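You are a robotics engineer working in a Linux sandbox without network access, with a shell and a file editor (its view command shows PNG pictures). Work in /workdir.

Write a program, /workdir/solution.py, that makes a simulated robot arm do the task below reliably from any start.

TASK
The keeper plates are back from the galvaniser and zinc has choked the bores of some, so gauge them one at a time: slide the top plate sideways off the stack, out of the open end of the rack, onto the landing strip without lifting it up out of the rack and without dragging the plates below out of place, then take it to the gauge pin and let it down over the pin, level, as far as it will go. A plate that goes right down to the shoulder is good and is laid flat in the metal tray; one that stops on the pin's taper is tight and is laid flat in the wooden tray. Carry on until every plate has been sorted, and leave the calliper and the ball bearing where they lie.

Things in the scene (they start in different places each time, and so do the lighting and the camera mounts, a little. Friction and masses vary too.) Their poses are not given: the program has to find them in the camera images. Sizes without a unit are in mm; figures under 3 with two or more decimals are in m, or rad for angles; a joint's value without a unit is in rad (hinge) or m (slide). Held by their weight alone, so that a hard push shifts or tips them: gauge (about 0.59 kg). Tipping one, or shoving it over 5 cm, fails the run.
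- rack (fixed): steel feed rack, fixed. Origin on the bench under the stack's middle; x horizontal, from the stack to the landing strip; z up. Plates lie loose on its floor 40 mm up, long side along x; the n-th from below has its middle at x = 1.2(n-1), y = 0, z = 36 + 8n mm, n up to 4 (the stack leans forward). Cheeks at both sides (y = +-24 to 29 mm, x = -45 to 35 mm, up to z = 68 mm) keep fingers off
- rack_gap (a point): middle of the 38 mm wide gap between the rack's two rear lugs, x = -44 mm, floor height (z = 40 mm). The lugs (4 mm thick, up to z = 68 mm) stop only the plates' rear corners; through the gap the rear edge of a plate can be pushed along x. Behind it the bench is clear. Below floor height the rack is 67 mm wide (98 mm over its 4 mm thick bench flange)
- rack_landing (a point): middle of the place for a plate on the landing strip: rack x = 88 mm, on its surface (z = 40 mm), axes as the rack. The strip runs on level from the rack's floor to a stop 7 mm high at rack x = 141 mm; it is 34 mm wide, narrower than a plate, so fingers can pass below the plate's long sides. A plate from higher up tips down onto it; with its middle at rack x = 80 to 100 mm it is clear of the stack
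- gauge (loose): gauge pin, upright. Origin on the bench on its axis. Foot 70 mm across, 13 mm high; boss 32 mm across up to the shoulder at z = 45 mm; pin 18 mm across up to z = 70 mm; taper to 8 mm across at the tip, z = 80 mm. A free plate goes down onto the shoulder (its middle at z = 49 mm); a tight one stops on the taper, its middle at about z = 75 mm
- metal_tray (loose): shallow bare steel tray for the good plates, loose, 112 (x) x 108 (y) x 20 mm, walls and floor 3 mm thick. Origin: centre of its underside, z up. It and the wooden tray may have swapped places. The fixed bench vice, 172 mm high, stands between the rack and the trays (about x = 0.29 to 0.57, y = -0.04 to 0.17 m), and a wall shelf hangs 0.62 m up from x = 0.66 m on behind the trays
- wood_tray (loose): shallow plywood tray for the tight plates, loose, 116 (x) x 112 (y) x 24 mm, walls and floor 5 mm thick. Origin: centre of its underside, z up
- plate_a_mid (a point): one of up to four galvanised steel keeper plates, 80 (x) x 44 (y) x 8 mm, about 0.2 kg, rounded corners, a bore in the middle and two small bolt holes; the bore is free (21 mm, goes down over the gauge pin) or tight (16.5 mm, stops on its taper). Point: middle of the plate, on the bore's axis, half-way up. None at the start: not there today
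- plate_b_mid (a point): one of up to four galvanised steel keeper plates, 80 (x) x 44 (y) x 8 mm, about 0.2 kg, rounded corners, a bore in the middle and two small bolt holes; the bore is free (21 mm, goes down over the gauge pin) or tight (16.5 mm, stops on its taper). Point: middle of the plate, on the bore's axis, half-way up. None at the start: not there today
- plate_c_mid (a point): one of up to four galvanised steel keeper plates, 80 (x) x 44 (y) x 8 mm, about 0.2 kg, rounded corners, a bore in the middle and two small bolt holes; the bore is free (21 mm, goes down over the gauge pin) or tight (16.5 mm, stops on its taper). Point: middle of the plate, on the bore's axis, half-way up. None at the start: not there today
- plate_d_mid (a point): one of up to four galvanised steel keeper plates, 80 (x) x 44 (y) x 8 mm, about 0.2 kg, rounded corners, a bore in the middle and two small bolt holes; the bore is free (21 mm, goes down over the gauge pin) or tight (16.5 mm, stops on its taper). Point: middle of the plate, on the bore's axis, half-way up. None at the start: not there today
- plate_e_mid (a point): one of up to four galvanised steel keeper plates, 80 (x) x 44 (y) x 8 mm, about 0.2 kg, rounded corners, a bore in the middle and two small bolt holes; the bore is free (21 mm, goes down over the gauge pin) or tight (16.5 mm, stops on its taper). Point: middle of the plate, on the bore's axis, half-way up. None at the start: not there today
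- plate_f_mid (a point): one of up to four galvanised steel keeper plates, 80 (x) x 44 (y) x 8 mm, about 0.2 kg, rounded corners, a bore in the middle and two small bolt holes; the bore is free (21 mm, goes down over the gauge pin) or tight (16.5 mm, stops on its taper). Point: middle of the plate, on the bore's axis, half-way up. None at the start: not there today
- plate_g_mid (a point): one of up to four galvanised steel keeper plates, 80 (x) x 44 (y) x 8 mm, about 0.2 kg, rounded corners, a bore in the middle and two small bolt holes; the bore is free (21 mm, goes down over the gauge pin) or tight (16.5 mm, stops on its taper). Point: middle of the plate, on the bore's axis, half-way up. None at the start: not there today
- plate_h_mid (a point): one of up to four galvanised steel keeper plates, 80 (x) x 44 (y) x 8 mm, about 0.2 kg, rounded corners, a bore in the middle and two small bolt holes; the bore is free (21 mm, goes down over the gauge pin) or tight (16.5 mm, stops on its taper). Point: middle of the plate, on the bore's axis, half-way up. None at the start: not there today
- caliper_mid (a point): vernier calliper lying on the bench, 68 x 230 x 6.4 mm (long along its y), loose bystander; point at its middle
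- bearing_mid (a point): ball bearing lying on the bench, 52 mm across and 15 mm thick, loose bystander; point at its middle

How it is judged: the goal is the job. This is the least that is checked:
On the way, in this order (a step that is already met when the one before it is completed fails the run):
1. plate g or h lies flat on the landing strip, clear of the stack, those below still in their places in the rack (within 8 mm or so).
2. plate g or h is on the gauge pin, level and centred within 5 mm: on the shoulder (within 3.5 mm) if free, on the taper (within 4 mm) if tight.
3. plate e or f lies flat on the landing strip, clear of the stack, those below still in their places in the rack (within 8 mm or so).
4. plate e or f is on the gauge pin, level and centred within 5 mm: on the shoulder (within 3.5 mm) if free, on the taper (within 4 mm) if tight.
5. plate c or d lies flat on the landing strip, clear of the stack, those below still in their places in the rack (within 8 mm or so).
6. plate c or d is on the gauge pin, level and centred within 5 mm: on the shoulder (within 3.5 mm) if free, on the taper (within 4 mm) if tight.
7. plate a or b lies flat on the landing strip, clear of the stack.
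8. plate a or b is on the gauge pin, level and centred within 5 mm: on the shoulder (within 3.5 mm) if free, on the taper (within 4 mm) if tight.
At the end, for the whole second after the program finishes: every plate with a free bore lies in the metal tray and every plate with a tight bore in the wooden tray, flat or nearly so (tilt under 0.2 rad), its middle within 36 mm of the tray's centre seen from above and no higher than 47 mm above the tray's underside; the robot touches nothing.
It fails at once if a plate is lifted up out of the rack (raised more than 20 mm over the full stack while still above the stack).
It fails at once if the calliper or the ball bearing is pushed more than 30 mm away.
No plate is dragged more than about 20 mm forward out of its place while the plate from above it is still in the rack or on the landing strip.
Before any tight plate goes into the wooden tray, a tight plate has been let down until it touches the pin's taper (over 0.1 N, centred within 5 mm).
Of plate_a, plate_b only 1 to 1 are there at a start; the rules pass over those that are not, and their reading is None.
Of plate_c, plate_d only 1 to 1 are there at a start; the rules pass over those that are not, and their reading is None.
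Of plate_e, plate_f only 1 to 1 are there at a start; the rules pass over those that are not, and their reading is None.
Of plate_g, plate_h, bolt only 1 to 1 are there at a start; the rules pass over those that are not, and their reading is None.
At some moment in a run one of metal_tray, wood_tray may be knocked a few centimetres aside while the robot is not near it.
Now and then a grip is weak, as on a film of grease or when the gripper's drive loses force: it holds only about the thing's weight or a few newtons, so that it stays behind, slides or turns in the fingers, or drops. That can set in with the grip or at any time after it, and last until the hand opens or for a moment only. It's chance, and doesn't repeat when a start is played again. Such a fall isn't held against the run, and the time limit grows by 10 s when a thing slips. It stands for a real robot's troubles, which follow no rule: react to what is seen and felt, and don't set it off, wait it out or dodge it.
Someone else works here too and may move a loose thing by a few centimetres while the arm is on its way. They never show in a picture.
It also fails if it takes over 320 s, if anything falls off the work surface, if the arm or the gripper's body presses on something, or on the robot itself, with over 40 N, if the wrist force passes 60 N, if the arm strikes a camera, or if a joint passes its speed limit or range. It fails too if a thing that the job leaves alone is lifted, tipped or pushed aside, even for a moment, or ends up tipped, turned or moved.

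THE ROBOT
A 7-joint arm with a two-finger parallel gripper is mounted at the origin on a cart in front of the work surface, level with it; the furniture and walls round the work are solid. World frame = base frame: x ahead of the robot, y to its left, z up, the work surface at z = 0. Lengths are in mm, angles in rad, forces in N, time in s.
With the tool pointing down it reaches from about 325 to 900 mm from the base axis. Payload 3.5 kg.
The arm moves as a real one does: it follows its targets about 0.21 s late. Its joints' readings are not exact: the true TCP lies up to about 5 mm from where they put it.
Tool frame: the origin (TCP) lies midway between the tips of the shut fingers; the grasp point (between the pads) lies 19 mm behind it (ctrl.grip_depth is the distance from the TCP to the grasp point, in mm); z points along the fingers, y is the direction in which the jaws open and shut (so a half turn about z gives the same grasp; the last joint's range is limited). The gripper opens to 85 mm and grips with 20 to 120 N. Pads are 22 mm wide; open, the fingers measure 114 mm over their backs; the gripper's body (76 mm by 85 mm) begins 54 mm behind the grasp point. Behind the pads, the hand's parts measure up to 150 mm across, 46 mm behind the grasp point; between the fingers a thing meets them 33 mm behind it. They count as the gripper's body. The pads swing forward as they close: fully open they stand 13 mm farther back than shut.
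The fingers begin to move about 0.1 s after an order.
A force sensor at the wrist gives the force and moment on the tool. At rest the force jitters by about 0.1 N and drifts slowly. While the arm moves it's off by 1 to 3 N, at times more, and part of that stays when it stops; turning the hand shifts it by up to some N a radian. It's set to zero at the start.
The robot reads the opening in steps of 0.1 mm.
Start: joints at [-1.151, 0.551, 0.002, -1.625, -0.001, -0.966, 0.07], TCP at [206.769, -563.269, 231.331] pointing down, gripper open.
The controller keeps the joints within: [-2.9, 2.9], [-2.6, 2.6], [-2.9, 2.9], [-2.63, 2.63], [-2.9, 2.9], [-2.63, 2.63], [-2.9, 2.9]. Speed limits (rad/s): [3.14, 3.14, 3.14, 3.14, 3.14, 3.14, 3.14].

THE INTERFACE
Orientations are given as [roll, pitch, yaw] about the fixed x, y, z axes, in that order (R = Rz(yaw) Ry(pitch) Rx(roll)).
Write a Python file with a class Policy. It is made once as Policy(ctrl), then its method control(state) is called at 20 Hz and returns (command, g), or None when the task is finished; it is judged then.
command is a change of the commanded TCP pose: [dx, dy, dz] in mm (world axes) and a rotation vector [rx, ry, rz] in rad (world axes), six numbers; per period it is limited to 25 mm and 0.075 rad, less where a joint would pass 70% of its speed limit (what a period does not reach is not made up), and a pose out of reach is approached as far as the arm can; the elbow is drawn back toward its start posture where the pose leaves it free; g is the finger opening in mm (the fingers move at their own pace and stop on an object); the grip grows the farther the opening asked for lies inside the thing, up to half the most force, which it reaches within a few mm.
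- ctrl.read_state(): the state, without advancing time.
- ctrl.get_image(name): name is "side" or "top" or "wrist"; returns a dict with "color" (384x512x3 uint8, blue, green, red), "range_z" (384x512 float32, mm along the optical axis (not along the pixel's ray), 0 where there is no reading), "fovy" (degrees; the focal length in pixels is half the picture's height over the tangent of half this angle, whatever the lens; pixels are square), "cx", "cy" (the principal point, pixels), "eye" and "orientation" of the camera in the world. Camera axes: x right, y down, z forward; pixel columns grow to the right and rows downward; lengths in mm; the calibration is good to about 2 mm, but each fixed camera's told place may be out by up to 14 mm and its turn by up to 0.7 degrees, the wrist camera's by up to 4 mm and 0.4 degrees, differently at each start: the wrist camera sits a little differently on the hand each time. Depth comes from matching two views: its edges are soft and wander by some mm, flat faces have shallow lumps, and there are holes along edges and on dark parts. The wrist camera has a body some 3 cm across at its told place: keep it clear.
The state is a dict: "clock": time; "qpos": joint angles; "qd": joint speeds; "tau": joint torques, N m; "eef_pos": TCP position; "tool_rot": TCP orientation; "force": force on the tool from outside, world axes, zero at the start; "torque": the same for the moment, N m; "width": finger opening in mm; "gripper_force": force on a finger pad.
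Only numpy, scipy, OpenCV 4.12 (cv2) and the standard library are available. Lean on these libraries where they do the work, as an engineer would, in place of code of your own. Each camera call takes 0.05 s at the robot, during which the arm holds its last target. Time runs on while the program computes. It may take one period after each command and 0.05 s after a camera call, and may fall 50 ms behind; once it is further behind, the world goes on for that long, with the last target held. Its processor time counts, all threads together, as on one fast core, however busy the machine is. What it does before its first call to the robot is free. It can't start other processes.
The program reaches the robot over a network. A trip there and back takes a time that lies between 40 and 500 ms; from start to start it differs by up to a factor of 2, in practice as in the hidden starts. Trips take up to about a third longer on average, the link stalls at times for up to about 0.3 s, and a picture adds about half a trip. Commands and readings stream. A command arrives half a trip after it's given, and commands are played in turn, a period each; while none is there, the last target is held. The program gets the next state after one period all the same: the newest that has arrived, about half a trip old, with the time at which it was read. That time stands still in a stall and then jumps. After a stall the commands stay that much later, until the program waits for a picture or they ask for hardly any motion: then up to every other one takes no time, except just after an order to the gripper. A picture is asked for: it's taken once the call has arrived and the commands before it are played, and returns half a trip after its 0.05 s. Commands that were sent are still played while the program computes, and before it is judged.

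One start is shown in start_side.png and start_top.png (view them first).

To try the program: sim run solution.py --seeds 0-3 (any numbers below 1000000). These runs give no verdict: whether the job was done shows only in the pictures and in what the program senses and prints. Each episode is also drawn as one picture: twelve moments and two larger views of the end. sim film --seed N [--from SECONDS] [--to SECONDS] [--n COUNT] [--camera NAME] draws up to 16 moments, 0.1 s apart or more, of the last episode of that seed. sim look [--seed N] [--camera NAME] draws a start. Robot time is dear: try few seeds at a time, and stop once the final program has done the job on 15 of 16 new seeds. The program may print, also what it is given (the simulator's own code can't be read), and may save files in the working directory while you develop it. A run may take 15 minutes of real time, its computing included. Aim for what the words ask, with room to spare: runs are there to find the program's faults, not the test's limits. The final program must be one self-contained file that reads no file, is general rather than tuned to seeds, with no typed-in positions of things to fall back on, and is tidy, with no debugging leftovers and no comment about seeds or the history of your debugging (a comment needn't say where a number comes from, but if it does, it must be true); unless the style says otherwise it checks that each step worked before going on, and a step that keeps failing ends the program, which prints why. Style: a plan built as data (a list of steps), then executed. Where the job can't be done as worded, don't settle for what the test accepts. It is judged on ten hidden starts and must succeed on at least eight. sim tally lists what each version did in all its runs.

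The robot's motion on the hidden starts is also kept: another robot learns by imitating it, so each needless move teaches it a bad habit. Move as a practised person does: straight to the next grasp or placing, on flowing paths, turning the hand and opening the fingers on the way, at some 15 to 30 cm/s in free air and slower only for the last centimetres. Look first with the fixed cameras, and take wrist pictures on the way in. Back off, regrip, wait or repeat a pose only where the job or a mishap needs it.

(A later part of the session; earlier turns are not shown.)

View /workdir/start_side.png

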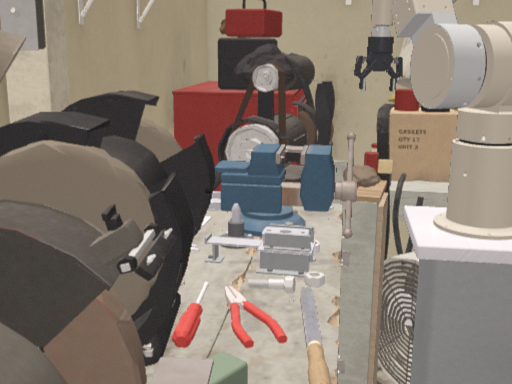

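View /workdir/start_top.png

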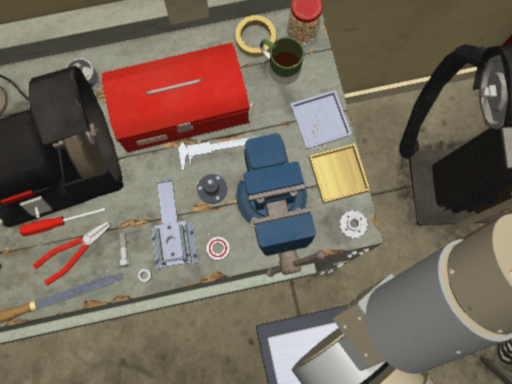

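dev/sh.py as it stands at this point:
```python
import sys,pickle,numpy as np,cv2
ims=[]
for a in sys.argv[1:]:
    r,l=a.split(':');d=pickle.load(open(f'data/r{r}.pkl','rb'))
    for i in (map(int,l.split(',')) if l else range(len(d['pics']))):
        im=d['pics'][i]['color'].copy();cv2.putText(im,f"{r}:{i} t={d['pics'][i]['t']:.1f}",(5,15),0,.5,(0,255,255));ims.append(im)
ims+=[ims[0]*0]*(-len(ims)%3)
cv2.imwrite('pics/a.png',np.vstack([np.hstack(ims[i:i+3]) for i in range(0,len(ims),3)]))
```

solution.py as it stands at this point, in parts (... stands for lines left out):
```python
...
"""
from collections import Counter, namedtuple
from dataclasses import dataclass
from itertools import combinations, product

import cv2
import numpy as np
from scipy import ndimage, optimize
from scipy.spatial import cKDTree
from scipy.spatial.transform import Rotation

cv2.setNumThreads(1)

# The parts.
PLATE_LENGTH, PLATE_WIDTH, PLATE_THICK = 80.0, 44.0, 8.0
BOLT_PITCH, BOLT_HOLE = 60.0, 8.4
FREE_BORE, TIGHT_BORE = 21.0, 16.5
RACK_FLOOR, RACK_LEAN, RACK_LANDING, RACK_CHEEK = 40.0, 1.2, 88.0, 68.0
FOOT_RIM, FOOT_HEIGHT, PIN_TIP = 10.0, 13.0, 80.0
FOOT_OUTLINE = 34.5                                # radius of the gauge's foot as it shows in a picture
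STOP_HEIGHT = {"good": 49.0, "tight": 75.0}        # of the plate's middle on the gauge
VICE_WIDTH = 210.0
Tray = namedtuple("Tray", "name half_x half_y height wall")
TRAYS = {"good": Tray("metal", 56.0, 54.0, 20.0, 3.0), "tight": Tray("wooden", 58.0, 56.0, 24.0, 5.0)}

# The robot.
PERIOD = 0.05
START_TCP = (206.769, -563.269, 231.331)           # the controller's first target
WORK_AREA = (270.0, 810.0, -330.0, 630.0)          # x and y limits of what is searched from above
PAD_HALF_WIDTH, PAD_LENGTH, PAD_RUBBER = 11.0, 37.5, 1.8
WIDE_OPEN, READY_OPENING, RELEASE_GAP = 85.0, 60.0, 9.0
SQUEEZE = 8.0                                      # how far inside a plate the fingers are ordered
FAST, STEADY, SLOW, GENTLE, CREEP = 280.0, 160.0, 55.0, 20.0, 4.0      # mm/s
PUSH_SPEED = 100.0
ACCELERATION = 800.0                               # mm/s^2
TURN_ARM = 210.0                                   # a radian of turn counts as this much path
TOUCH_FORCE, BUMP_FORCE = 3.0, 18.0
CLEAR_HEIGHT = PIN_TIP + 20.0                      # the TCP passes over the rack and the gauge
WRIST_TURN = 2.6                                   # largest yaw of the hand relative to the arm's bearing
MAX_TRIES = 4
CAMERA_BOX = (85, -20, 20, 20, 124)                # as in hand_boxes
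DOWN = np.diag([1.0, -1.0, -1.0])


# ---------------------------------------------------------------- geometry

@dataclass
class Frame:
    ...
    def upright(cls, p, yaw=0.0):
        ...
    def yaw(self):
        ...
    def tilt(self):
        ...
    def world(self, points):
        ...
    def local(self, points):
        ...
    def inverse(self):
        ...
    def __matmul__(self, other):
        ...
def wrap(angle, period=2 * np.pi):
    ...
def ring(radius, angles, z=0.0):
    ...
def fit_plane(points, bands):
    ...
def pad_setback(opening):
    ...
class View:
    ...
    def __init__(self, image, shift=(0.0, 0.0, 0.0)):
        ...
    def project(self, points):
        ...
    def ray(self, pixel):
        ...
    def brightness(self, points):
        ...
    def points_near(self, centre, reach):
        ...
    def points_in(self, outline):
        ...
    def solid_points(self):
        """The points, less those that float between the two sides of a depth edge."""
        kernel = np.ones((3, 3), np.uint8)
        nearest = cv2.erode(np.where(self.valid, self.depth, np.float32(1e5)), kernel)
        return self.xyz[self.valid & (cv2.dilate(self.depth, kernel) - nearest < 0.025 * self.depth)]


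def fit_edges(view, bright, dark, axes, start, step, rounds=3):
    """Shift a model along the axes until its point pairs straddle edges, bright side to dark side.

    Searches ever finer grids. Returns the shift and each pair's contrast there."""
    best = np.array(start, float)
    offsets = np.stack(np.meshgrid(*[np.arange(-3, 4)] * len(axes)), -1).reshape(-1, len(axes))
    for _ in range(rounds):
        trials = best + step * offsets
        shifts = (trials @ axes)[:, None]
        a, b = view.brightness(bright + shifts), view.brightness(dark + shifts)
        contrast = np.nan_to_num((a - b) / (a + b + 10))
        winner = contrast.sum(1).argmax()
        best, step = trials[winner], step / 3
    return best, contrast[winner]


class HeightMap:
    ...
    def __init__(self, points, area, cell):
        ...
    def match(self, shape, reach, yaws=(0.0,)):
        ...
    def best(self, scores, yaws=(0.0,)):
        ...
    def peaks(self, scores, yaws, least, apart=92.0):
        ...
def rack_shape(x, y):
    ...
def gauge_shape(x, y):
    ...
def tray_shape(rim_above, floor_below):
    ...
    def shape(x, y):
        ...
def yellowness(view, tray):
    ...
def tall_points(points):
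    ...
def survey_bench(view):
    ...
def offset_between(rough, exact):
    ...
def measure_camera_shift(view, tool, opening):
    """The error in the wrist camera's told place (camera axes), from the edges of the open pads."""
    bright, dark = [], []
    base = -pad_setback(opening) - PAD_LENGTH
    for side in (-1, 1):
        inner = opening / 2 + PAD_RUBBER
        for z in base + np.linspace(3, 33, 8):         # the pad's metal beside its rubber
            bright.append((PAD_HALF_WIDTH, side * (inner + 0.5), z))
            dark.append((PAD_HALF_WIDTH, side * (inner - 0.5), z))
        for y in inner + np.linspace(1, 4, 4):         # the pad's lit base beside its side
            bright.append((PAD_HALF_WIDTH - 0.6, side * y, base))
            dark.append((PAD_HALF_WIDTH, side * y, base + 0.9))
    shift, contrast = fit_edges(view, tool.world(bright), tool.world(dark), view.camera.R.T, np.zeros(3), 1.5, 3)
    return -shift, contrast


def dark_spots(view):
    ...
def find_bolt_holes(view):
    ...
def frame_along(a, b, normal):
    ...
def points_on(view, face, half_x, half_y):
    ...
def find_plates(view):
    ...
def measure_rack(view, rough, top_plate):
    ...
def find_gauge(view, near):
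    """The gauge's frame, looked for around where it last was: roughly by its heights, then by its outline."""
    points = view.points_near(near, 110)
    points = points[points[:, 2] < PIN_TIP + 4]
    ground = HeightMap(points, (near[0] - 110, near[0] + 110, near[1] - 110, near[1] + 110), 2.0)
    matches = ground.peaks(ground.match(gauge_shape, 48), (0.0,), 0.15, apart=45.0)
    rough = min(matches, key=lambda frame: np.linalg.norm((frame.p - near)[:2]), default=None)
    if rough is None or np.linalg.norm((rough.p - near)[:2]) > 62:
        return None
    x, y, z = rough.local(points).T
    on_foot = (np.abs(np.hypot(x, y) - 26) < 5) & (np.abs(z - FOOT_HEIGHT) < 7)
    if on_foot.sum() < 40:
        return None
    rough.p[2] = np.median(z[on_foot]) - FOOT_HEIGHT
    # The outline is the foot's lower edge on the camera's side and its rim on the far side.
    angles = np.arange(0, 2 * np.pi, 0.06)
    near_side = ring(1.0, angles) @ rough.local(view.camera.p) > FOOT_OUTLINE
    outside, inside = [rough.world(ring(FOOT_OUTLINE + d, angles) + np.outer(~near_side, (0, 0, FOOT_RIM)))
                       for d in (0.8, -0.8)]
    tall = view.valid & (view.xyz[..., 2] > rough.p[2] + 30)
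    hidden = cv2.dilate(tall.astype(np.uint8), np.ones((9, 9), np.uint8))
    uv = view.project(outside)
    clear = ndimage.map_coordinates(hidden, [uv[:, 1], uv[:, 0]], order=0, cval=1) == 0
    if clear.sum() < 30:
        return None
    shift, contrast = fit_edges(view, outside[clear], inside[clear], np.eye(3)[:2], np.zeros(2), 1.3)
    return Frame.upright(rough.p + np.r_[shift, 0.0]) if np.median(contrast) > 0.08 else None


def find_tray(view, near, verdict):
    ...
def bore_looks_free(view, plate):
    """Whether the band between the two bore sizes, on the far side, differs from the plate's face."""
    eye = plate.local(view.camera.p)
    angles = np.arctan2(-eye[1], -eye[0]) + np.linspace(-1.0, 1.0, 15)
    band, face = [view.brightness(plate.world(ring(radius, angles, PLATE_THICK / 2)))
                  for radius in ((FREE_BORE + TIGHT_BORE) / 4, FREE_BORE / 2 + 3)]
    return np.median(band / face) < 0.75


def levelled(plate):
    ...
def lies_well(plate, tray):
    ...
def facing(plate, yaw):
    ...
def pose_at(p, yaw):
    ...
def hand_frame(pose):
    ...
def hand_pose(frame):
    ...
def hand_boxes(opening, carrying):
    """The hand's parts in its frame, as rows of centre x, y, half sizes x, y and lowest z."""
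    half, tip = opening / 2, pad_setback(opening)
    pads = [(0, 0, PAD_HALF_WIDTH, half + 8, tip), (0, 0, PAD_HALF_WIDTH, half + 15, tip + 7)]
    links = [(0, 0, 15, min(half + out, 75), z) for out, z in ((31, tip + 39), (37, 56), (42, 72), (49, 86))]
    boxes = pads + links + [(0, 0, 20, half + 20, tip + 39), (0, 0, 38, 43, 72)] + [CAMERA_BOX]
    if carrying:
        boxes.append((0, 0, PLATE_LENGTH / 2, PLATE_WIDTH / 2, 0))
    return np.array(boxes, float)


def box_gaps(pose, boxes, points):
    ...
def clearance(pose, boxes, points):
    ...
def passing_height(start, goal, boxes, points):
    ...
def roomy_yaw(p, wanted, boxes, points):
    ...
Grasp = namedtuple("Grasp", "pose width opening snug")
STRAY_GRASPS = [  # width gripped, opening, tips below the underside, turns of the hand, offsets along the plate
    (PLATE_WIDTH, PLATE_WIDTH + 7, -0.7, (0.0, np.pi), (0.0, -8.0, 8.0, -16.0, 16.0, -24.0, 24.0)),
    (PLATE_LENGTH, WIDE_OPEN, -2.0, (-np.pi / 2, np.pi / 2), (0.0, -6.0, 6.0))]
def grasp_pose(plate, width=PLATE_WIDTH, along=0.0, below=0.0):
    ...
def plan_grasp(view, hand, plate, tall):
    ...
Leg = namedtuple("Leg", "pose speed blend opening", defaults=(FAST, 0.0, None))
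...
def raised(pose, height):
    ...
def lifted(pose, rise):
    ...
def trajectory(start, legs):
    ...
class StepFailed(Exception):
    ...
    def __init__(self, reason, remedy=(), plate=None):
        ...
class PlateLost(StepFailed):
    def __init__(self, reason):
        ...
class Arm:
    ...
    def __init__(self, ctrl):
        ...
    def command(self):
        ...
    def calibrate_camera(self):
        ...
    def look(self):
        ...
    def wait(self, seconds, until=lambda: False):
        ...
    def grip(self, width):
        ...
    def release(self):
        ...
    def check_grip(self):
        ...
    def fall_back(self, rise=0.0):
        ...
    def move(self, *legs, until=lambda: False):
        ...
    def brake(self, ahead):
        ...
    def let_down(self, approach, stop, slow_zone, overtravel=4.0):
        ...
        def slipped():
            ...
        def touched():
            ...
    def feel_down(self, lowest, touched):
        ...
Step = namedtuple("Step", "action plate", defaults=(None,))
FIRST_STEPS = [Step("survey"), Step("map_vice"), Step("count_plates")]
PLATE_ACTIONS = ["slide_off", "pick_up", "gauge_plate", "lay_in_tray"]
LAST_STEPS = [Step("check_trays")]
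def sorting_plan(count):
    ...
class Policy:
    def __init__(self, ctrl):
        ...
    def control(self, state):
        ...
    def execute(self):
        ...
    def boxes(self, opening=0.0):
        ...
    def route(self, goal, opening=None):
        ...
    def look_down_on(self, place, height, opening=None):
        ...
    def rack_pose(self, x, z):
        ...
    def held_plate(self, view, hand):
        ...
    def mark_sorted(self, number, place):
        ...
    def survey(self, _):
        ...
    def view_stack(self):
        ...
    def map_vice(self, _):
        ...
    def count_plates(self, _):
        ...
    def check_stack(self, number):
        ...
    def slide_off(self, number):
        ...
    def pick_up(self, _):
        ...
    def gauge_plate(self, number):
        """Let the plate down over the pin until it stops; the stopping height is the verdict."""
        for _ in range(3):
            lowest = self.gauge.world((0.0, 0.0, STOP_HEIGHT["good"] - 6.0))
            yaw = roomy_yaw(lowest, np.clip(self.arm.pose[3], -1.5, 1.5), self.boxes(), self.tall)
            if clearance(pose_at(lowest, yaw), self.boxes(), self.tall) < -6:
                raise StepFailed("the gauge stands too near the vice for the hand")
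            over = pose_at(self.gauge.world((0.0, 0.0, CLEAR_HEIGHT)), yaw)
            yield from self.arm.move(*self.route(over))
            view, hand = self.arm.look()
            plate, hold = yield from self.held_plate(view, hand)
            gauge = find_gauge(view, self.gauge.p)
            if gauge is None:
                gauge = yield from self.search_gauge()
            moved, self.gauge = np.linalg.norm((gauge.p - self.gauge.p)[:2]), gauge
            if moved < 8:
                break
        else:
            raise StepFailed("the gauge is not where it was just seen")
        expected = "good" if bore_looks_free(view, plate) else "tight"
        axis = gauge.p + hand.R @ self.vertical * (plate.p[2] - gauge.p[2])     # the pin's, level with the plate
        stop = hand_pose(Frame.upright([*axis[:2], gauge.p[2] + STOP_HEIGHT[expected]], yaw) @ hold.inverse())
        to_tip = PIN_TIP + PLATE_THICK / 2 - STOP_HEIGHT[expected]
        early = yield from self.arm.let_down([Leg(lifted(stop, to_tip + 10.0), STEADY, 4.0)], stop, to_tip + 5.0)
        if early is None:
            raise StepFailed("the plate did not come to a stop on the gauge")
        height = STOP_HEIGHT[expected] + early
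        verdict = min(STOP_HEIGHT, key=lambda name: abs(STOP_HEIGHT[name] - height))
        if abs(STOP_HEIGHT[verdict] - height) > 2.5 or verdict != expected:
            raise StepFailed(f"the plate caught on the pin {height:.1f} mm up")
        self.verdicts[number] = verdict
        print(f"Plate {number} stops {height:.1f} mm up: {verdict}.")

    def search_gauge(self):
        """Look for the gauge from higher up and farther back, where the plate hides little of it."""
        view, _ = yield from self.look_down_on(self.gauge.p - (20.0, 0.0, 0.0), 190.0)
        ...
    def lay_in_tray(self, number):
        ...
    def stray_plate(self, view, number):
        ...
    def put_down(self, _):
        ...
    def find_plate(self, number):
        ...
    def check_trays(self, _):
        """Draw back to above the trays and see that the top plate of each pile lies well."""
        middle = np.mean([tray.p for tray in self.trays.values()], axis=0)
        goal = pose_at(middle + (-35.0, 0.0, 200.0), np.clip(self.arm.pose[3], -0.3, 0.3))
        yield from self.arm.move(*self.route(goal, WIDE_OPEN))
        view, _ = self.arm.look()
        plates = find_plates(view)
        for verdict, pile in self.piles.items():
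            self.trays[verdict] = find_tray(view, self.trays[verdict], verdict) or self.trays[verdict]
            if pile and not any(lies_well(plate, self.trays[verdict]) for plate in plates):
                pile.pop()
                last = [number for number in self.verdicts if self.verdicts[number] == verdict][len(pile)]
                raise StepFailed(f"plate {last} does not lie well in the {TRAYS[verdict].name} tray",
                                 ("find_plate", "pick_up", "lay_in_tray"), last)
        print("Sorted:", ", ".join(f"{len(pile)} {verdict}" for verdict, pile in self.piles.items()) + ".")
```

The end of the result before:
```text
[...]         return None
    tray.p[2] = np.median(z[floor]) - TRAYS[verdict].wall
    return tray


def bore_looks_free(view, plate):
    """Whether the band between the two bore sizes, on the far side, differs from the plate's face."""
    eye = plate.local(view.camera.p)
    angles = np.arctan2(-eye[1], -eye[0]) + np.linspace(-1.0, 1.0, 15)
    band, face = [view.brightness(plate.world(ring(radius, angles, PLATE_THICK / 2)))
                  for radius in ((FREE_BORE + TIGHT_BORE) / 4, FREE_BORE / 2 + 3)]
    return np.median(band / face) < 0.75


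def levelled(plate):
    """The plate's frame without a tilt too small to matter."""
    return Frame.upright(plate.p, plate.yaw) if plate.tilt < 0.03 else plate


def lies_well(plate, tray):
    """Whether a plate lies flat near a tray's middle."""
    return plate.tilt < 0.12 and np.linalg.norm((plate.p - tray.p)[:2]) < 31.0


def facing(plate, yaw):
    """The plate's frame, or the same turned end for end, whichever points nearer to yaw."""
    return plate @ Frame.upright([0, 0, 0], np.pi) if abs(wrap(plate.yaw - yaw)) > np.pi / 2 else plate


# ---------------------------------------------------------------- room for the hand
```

```bash
cd /workdir; python3 - <<'E'
import pickle
from solution import *
o=[];c=[]
for r in range(2,26):
    d=pickle.load(open(f'data/r{r}.pkl','rb'));M=Frame(*d['mount'])
    for p in d['pics'][2:-1]:
        v=View(p,d['shift']);h=v.camera@M.inverse()
        for q in find_plates(v):
            if np.linalg.norm(q.p-h.p)<25:
                eye=q.local(v.camera.p);a=np.arctan2(-eye[1],-eye[0])+np.linspace(-1,1,15)
                b,f=[v.brightness(q.world(ring(R,a,4))) for R in (9.375,13.5)];o.append(round(float(np.median(b/f)),2))
print(sorted(o))
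E
sim film --seed 106 --from 48.5 --to 53.5 --n 4 --camera wrist
```

```text
[0.31, 0.32, 0.32, 0.32, 0.32, 0.34, 0.34, 0.35, 0.35, 0.35, 0.35, 0.36, 0.36, 0.37, 0.37, 0.37, 0.37, 0.38, 0.38, 0.38, 0.38, 0.39, 0.39, 0.39, 0.39, 0.39, 0.39, 0.39, 0.39, 0.39, 0.4, 0.4, 0.41, 0.41, 0.42, 0.42, 0.42, 0.42, 0.43, 0.43, 0.43, 0.44, 0.44, 0.44, 0.45, 0.46, 0.46, 0.47, 0.47, 0.48, 0.48, 0.49, 0.5, 0.52, 0.53, 0.53, 0.54, 0.64, 0.96, 0.97, 0.97, 0.97, 0.97, 0.97, 0.98, 0.98, 0.98, 0.98, 0.98, 0.98, 0.98, 0.99, 0.99, 0.99, 0.99, 0.99, 0.99, 0.99, 0.99, 0.99, 1.0, 1.0, 1.0, 1.0, 1.0, 1.0, 1.0, 1.0, 1.0, 1.0, 1.0, 1.0, 1.0, 1.0, 1.0, 1.0, 1.0, 1.0, 1.0, 1.0, 1.0, 1.0, 1.0, 1.0, 1.0, 1.0, 1.0, 1.0, 1.0, 1.0, 1.01, 1.01, 1.01, 1.01, 1.01, 1.01]
picture: /workdir/pics/part_3_106.png
```

View /workdir/pics/part_3_106.png

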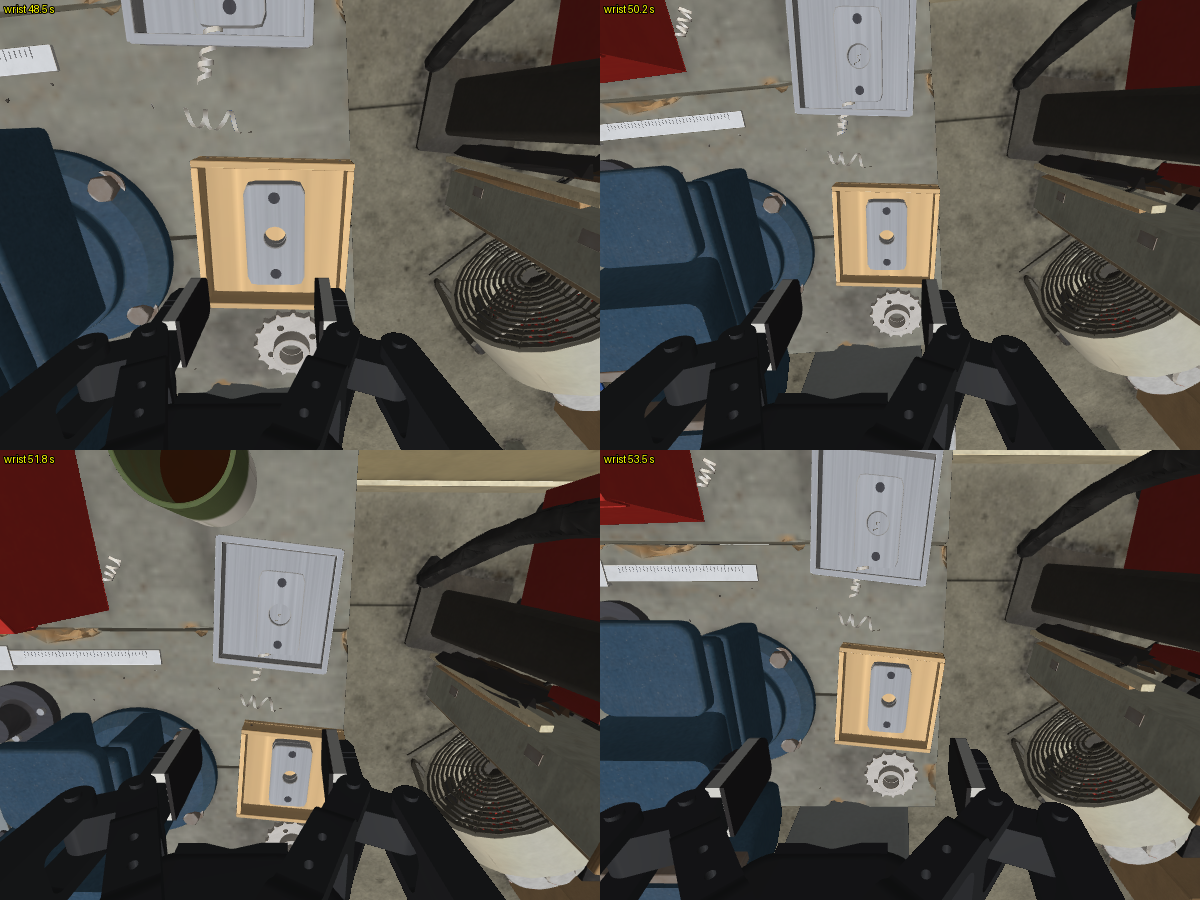

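```bash
cd /workdir; python3 - <<'E'
s=open('solution.py').read()
def R(a,b):
    global s
    assert s.count(a)==1,a
    s=s.replace(a,b)
def RB(a,b,new):
    global s
    i=s.index(a);j=s.index(b,i);s=s[:i]+new+s[j:]
R("import ndimage, optimize","import ndimage")
R('"name half_x half_y height wall"','"name floor"')
R('Tray("metal", 56.0, 54.0, 20.0, 3.0)','Tray("metal", 3.0)');R('Tray("wooden", 58.0, 56.0, 24.0, 5.0)','Tray("wooden", 5.0)')
s=s.replace("].wall","].floor").replace("kind.wall","kind.floor")
R("axes, start, step, rounds=3):","axes, step):");R("best = np.array(start, float)","best = np.zeros(len(axes))");R("range(rounds)","range(3)")
R("view.camera.R.T, np.zeros(3), 1.5, 3)","view.camera.R.T, 1.5)");R("np.eye(3)[:2], np.zeros(2), 1.3)","np.eye(3)[:2], 1.3)")
R("(band / face) < 0.75","(band / face) < 0.82")
R("(-35.0, 0.0, 200.0)","(-12.0, 0.0, 215.0)")
R("CAMERA_BOX = (85, -20, 20, 20, 124)                # as in hand_boxes\n","")
R("    boxes = pads + links + [(0, 0, 20, half + 20, tip + 39), (0, 0, 38, 43, 72)] + [CAMERA_BOX]\n",
"    knuckles, body, camera = (0, 0, 20, half + 20, tip + 39), (0, 0, 38, 43, 72), (85, -20, 20, 20, 124)\n    boxes = pads + links + [knuckles, body, camera]\n")
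RB('        expected = "good" if bore','        self.verdicts[number] = verdict','''        axis = gauge.p + hand.R @ self.vertical * (plate.p[2] - gauge.p[2])     # the pin's, level with the plate
        # The look of the bore only says where to slow down; what is felt decides.
        for verdict in ("good",) if bore_looks_free(view, plate) else ("tight", "good"):
            stop = hand_pose(Frame.upright([*axis[:2], gauge.p[2] + STOP_HEIGHT[verdict]], yaw) @ hold.inverse())
            to_tip = PIN_TIP + PLATE_THICK / 2 - STOP_HEIGHT[verdict]
            above = self.arm.pose[2] - stop[2]
            early = yield from self.arm.let_down([Leg(lifted(stop, min(to_tip + 10.0, above)), STEADY, 4.0)],
                                                 stop, min(to_tip + 5.0, above))
            if early is not None:
                break
        else:
            raise StepFailed("the plate did not come to a stop on the gauge")
        height = STOP_HEIGHT[verdict] + early
        if abs(early) > 2.5:
            raise StepFailed(f"the plate stopped {height:.1f} mm up, on neither the shoulder nor the taper")
''')
open('solution.py','w').write(s)
E
awk 'length>120{print FILENAME": "FNR}' solution.py; md5sum solution.py; sim run solution.py --seeds 200-205 | grep -v -e drawn -e printed
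```

```text
8e4c508d0c93391a223cafeaa38a5fdc  solution.py
seed 200: ran (49.36 s, 0.49 s of it while the program computed)
  peaks (forces smoothed over 0.04 s; joint_speed as a share of its limit): {'wrist_N': 13.21, 'joint_speed': 0.27}
    3 plates in the rack.
    Plate 3 stops 74.6 mm up: tight.
    Plate 2 stops 74.7 mm up: tight.
    Plate 1 stops 74.7 mm up: tight.
    Sorted: 0 good, 3 tight.
seed 201: ran (51.29 s, 0.52 s of it while the program computed)
  peaks (forces smoothed over 0.04 s; joint_speed as a share of its limit): {'wrist_N': 14.73, 'joint_speed': 0.22}; upsets: ['wood_tray knocked at 10.8 s']
    3 plates in the rack.
    Plate 3 stops 49.0 mm up: good.
    Plate 2 stops 74.5 mm up: tight.
    Plate 1 stops 49.1 mm up: good.
    Sorted: 2 good, 1 tight.
seed 202: ran (51.39 s, 0.53 s of it while the program computed)
  peaks (forces smoothed over 0.04 s; joint_speed as a share of its limit): {'wrist_N': 13.89, 'joint_speed': 0.33}; upsets: ['metal_tray knocked at 34.4 s']
    3 plates in the rack.
    Plate 3 stops 48.8 mm up: good.
    Plate 2 stops 74.5 mm up: tight.
    Plate 1 stops 74.3 mm up: tight.
    Sorted: 1 good, 2 tight.
seed 203: ran (63.48 s, 0.57 s of it while the program computed)
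  peaks (forces smoothed over 0.04 s; joint_speed as a share of its limit): {'wrist_N': 10.86, 'joint_speed': 0.23}; upsets: ['gauge was moved 23 mm at 6.5 s', 'wood_tray knocked at 14.7 s']
    4 plates in the rack.
    Plate 4 stops 48.9 mm up: good.
    Plate 3 stops 48.5 mm up: good.
    Plate 2 stops 74.3 mm up: tight.
    Plate 1 stops 74.1 mm up: tight.
    Sorted: 2 good, 2 tight.
seed 204: ran (67.98 s, 0.58 s of it while the program computed)
  peaks (forces smoothed over 0.04 s; joint_speed as a share of its limit): {'wrist_N': 13.3, 'joint_speed': 0.35}; upsets: ['metal_tray knocked at 23.9 s']
    4 plates in the rack.
    Plate 4 stops 74.3 mm up: tight.
    Plate 3 stops 48.7 mm up: good.
    Plate 2 stops 74.2 mm up: tight.
    Plate 1 stops 48.8 mm up: good.
    Sorted: 2 good, 2 tight.
seed 205: ran (51.2 s, 0.41 s of it while the program computed)
  peaks (forces smoothed over 0.04 s; joint_speed as a share of its limit): {'wrist_N': 11.32, 'joint_speed': 0.27}; upsets: ['gauge was moved 21 mm at 5.7 s', 'metal_tray knocked at 13.5 s']
    3 plates in the rack.
    Plate 3 stops 48.2 mm up: good.
    Plate 2 stops 48.2 mm up: good.
    Plate 1 stops 48.2 mm up: good.
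    Sorted: 3 good, 0 tight.
6 run
```

```bash
cd /workdir; sim run solution.py --seeds 206-210 | grep -v -e drawn -e printed; sim run solution.py --seeds 211-215 | grep -v -e drawn -e printed
```

```text
seed 206: ran (29.69 s, 0.62 s of it while the program computed)
  peaks (forces smoothed over 0.04 s; joint_speed as a share of its limit): {'wrist_N': 8.22, 'joint_speed': 0.21}; upsets: ['gauge was moved 22 mm at 7.1 s']
    4 plates in the rack.
    Plate 4 stops 74.6 mm up: tight.
    24.4 s, gauge_plate (plate 3): the plate has left the fingers.
    25.8 s, find_plate (plate 3): the plate lies where the hand has no room.
    26.6 s, find_plate (plate 3): the plate lies where the hand has no room.
    27.4 s, find_plate (plate 3): the plate lies where the hand has no room.
    Giving up: find_plate (plate 3) failed 4 times; last, the plate lies where the hand has no room.
seed 207: ran (66.03 s, 0.55 s of it while the program computed)
  peaks (forces smoothed over 0.04 s; joint_speed as a share of its limit): {'wrist_N': 11.87, 'joint_speed': 0.22}; upsets: ['gauge was moved 16 mm at 3.7 s', 'wood_tray knocked at 46.1 s']
    4 plates in the rack.
    Plate 4 stops 48.5 mm up: good.
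    Plate 3 stops 74.0 mm up: tight.
    Plate 2 stops 48.5 mm up: good.
    Plate 1 stops 48.4 mm up: good.
    Sorted: 3 good, 1 tight.
seed 208: ran (49.66 s, 0.51 s of it while the program computed)
  peaks (forces smoothed over 0.04 s; joint_speed as a share of its limit): {'wrist_N': 10.25, 'joint_speed': 0.22}; upsets: ['metal_tray knocked at 33.0 s']
    3 plates in the rack.
    Plate 3 stops 74.3 mm up: tight.
    Plate 2 stops 74.2 mm up: tight.
    Plate 1 stops 48.7 mm up: good.
    Sorted: 1 good, 2 tight.
seed 209: ran (68.94 s, 0.55 s of it while the program computed)
  peaks (forces smoothed over 0.04 s; joint_speed as a share of its limit): {'wrist_N': 12.99, 'joint_speed': 0.32}
    4 plates in the rack.
    Plate 4 stops 74.2 mm up: tight.
    24.8 s, gauge_plate (plate 3): the plate has left the fingers.
    Plate 3 stops 48.4 mm up: good.
    Plate 2 stops 48.6 mm up: good.
    Plate 1 stops 48.7 mm up: good.
    Sorted: 3 good, 1 tight.
seed 210: ran (69.33 s, 0.55 s of it while the program computed)
  peaks (forces smoothed over 0.04 s; joint_speed as a share of its limit): {'wrist_N': 12.51, 'joint_speed': 0.36}; upsets: ['gauge was moved 23 mm at 5.7 s', 'metal_tray knocked at 42.4 s']
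    4 plates in the rack.
    Plate 4 stops 74.5 mm up: tight.
    Plate 3 stops 74.4 mm up: tight.
    Plate 2 stops 74.6 mm up: tight.
    Plate 1 stops 48.9 mm up: good.
    Sorted: 1 good, 3 tight.
5 run
seed 211: ran (65.8 s, 0.57 s of it while the program computed)
  peaks (forces smoothed over 0.04 s; joint_speed as a share of its limit): {'wrist_N': 13.65, 'joint_speed': 0.21}; upsets: ['gauge was moved 22 mm at 6.3 s', 'wood_tray knocked at 28.1 s']
    4 plates in the rack.
    Plate 4 stops 74.3 mm up: tight.
    Plate 3 stops 48.6 mm up: good.
    Plate 2 stops 74.0 mm up: tight.
    Plate 1 stops 48.5 mm up: good.
    Sorted: 2 good, 2 tight.
seed 212: ran (67.31 s, 0.58 s of it while the program computed)
  peaks (forces smoothed over 0.04 s; joint_speed as a share of its limit): {'wrist_N': 16.29, 'joint_speed': 0.35}
    4 plates in the rack.
    Plate 4 stops 74.0 mm up: tight.
    Plate 3 stops 74.1 mm up: tight.
    Plate 2 stops 48.5 mm up: good.
    Plate 1 stops 74.2 mm up: tight.
    Sorted: 1 good, 3 tight.
seed 213: ran (67.5 s, 0.56 s of it while the program computed)
  peaks (forces smoothed over 0.04 s; joint_speed as a share of its limit): {'wrist_N': 15.09, 'joint_speed': 0.31}
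    4 plates in the rack.
    Plate 4 stops 48.4 mm up: good.
    Plate 3 stops 48.4 mm up: good.
    Plate 2 stops 48.5 mm up: good.
    Plate 1 stops 74.0 mm up: tight.
    Sorted: 3 good, 1 tight.
seed 214: ran (53.54 s, 0.52 s of it while the program computed)
  peaks (forces smoothed over 0.04 s; joint_speed as a share of its limit): {'wrist_N': 11.71, 'joint_speed': 0.31}; upsets: ['gauge was moved 24 mm at 4.4 s', 'wood_tray knocked at 21.9 s']
    3 plates in the rack.
    10.2 s, gauge_plate (plate 3): the plate has left the fingers.
    Plate 3 stops 48.9 mm up: good.
    Plate 2 stops 48.8 mm up: good.
    Plate 1 stops 48.8 mm up: good.
    Sorted: 3 good, 0 tight.
seed 215: ran (64.63 s, 0.57 s of it while the program computed)
  peaks (forces smoothed over 0.04 s; joint_speed as a share of its limit): {'wrist_N': 11.93, 'joint_speed': 0.22}; upsets: ['gauge was moved 25 mm at 3.8 s', 'metal_tray knocked at 55.4 s']
    4 plates in the rack.
    Plate 4 stops 48.5 mm up: good.
    Plate 3 stops 74.1 mm up: tight.
    Plate 2 stops 74.0 mm up: tight.
    Plate 1 stops 48.5 mm up: good.
    Sorted: 2 good, 2 tight.
5 run
```

```bash
cd /workdir; sim film --seed 206 --from 23.6 --to 26.2 --n 9 --camera wrist; python3 - <<'E'
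import cv2,glob,numpy as np,os
ims=[]
for s in range(200,216):
    f=max(glob.glob(f'pics/film_*_{s}.png'),key=os.path.getmtime);im=cv2.imread(f)[675:,:600];im=cv2.resize(im[:380,60:460],None,fx=1,fy=1);cv2.putText(im,str(s),(5,370),0,.8,(0,255,255),2);ims.append(im)
cv2.imwrite('pics/a.png',np.vstack([np.hstack(ims[i:i+4]) for i in range(0,16,4)]))
E
cp $(ls -t pics/part_*_206.png|head -1) pics/b.png
```

View /workdir/pics/b.png

View /workdir/pics/a.png

```text
picture: /workdir/pics/part_4_206.png
```

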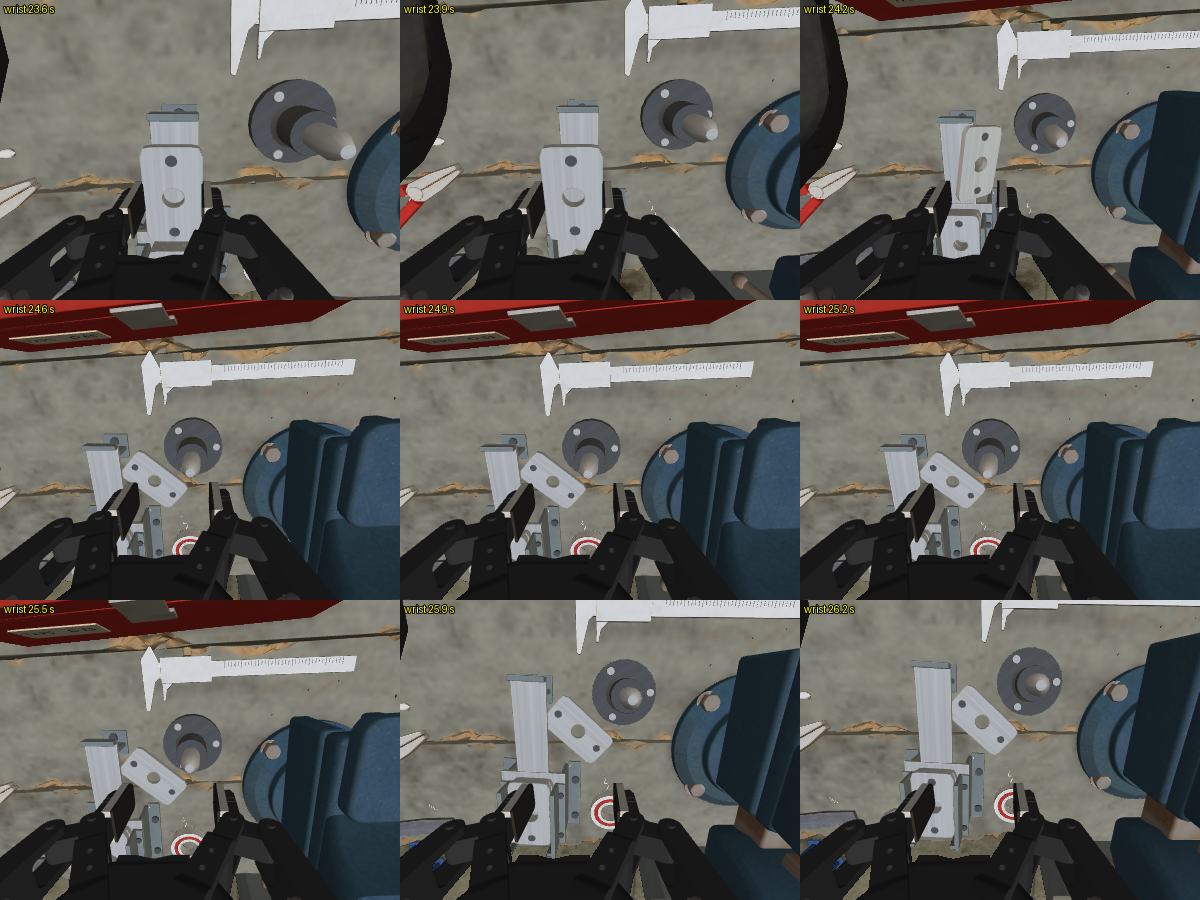

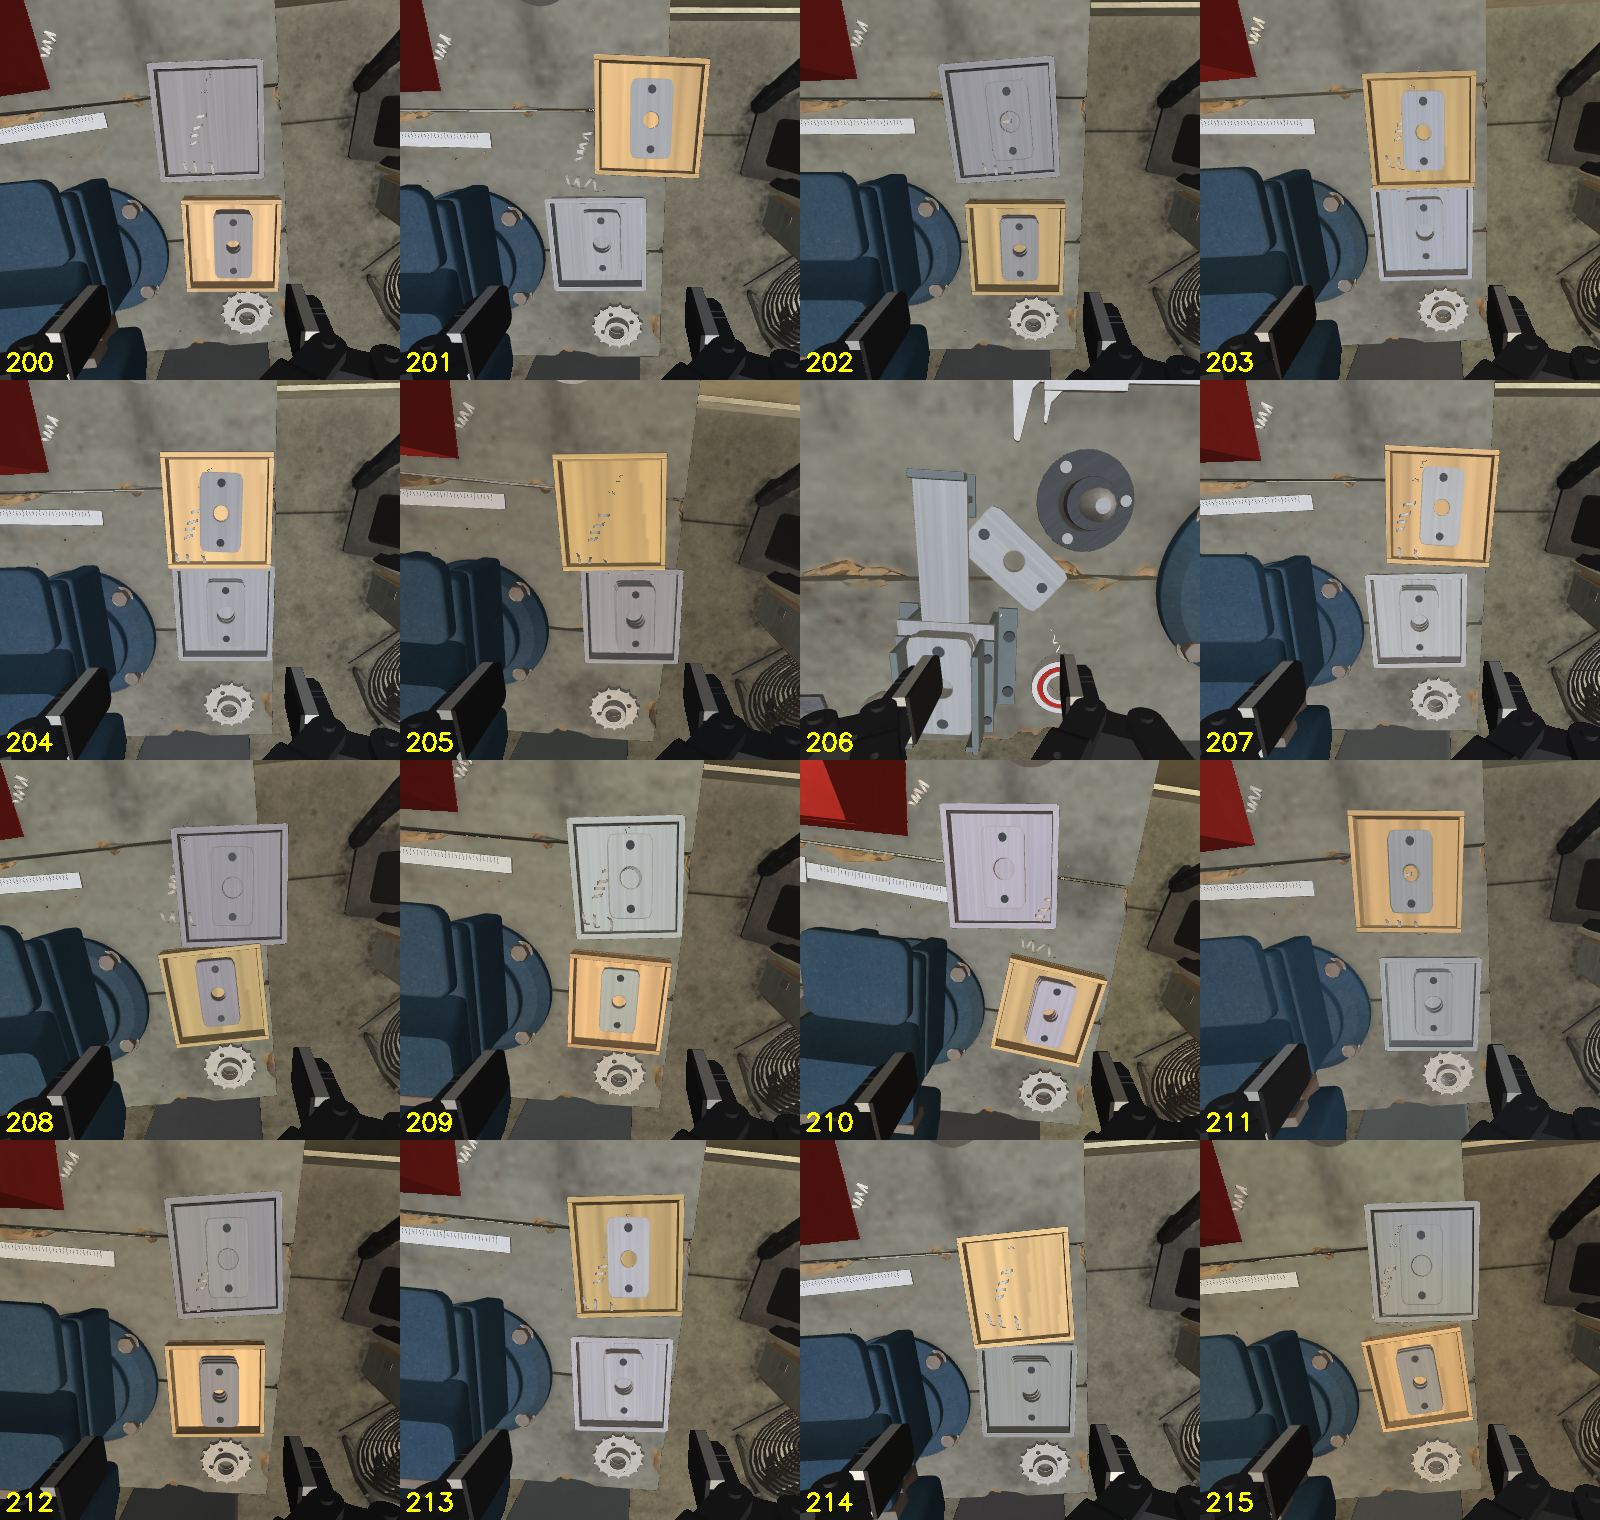

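```bash
cd /workdir; md5sum solution.py; grep -n -i -e seed -e 'open(' -e pickle solution.py; sim tally | tail -8; rm -rf __pycache__ dev/__pycache__
```

```text
8e4c508d0c93391a223cafeaa38a5fdc  solution.py
version 11, dev/run.py: 2 runs, on seeds 11-12; peak wrist force 70 N, highest fall 4 mm, largest shift of a thing to be left alone 0 mm
version 12, dev/run.py: 1 runs, on seeds 12; peak wrist force 8 N, highest fall 2 mm, largest shift of a thing to be left alone 0 mm
version 13, dev/run.py: 3 runs, on seeds 12-14; peak wrist force 44 N, highest fall 4 mm, largest shift of a thing to be left alone 0 mm
version 14, dev/run.py: 4 runs, on seeds 12-15; peak wrist force 8 N, highest fall 5 mm, largest shift of a thing to be left alone 0 mm
version 15, solution.py: 10 runs, on seeds 100-109; peak wrist force 18 N, highest fall 5 mm, largest shift of a thing to be left alone 0 mm
version 16, dev/run.py: 2 runs, on seeds 103,106; peak wrist force 16 N, highest fall 2 mm, largest shift of a thing to be left alone 0 mm
version 17, solution.py: 2 runs, on seeds 103,106; peak wrist force 14 N, highest fall 2 mm, largest shift of a thing to be left alone 0 mm
version 18, solution.py as it stands: 16 runs, on seeds 200-215; peak wrist force 16 N, highest fall 16 mm, largest shift of a thing to be left alone 5 mm
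```

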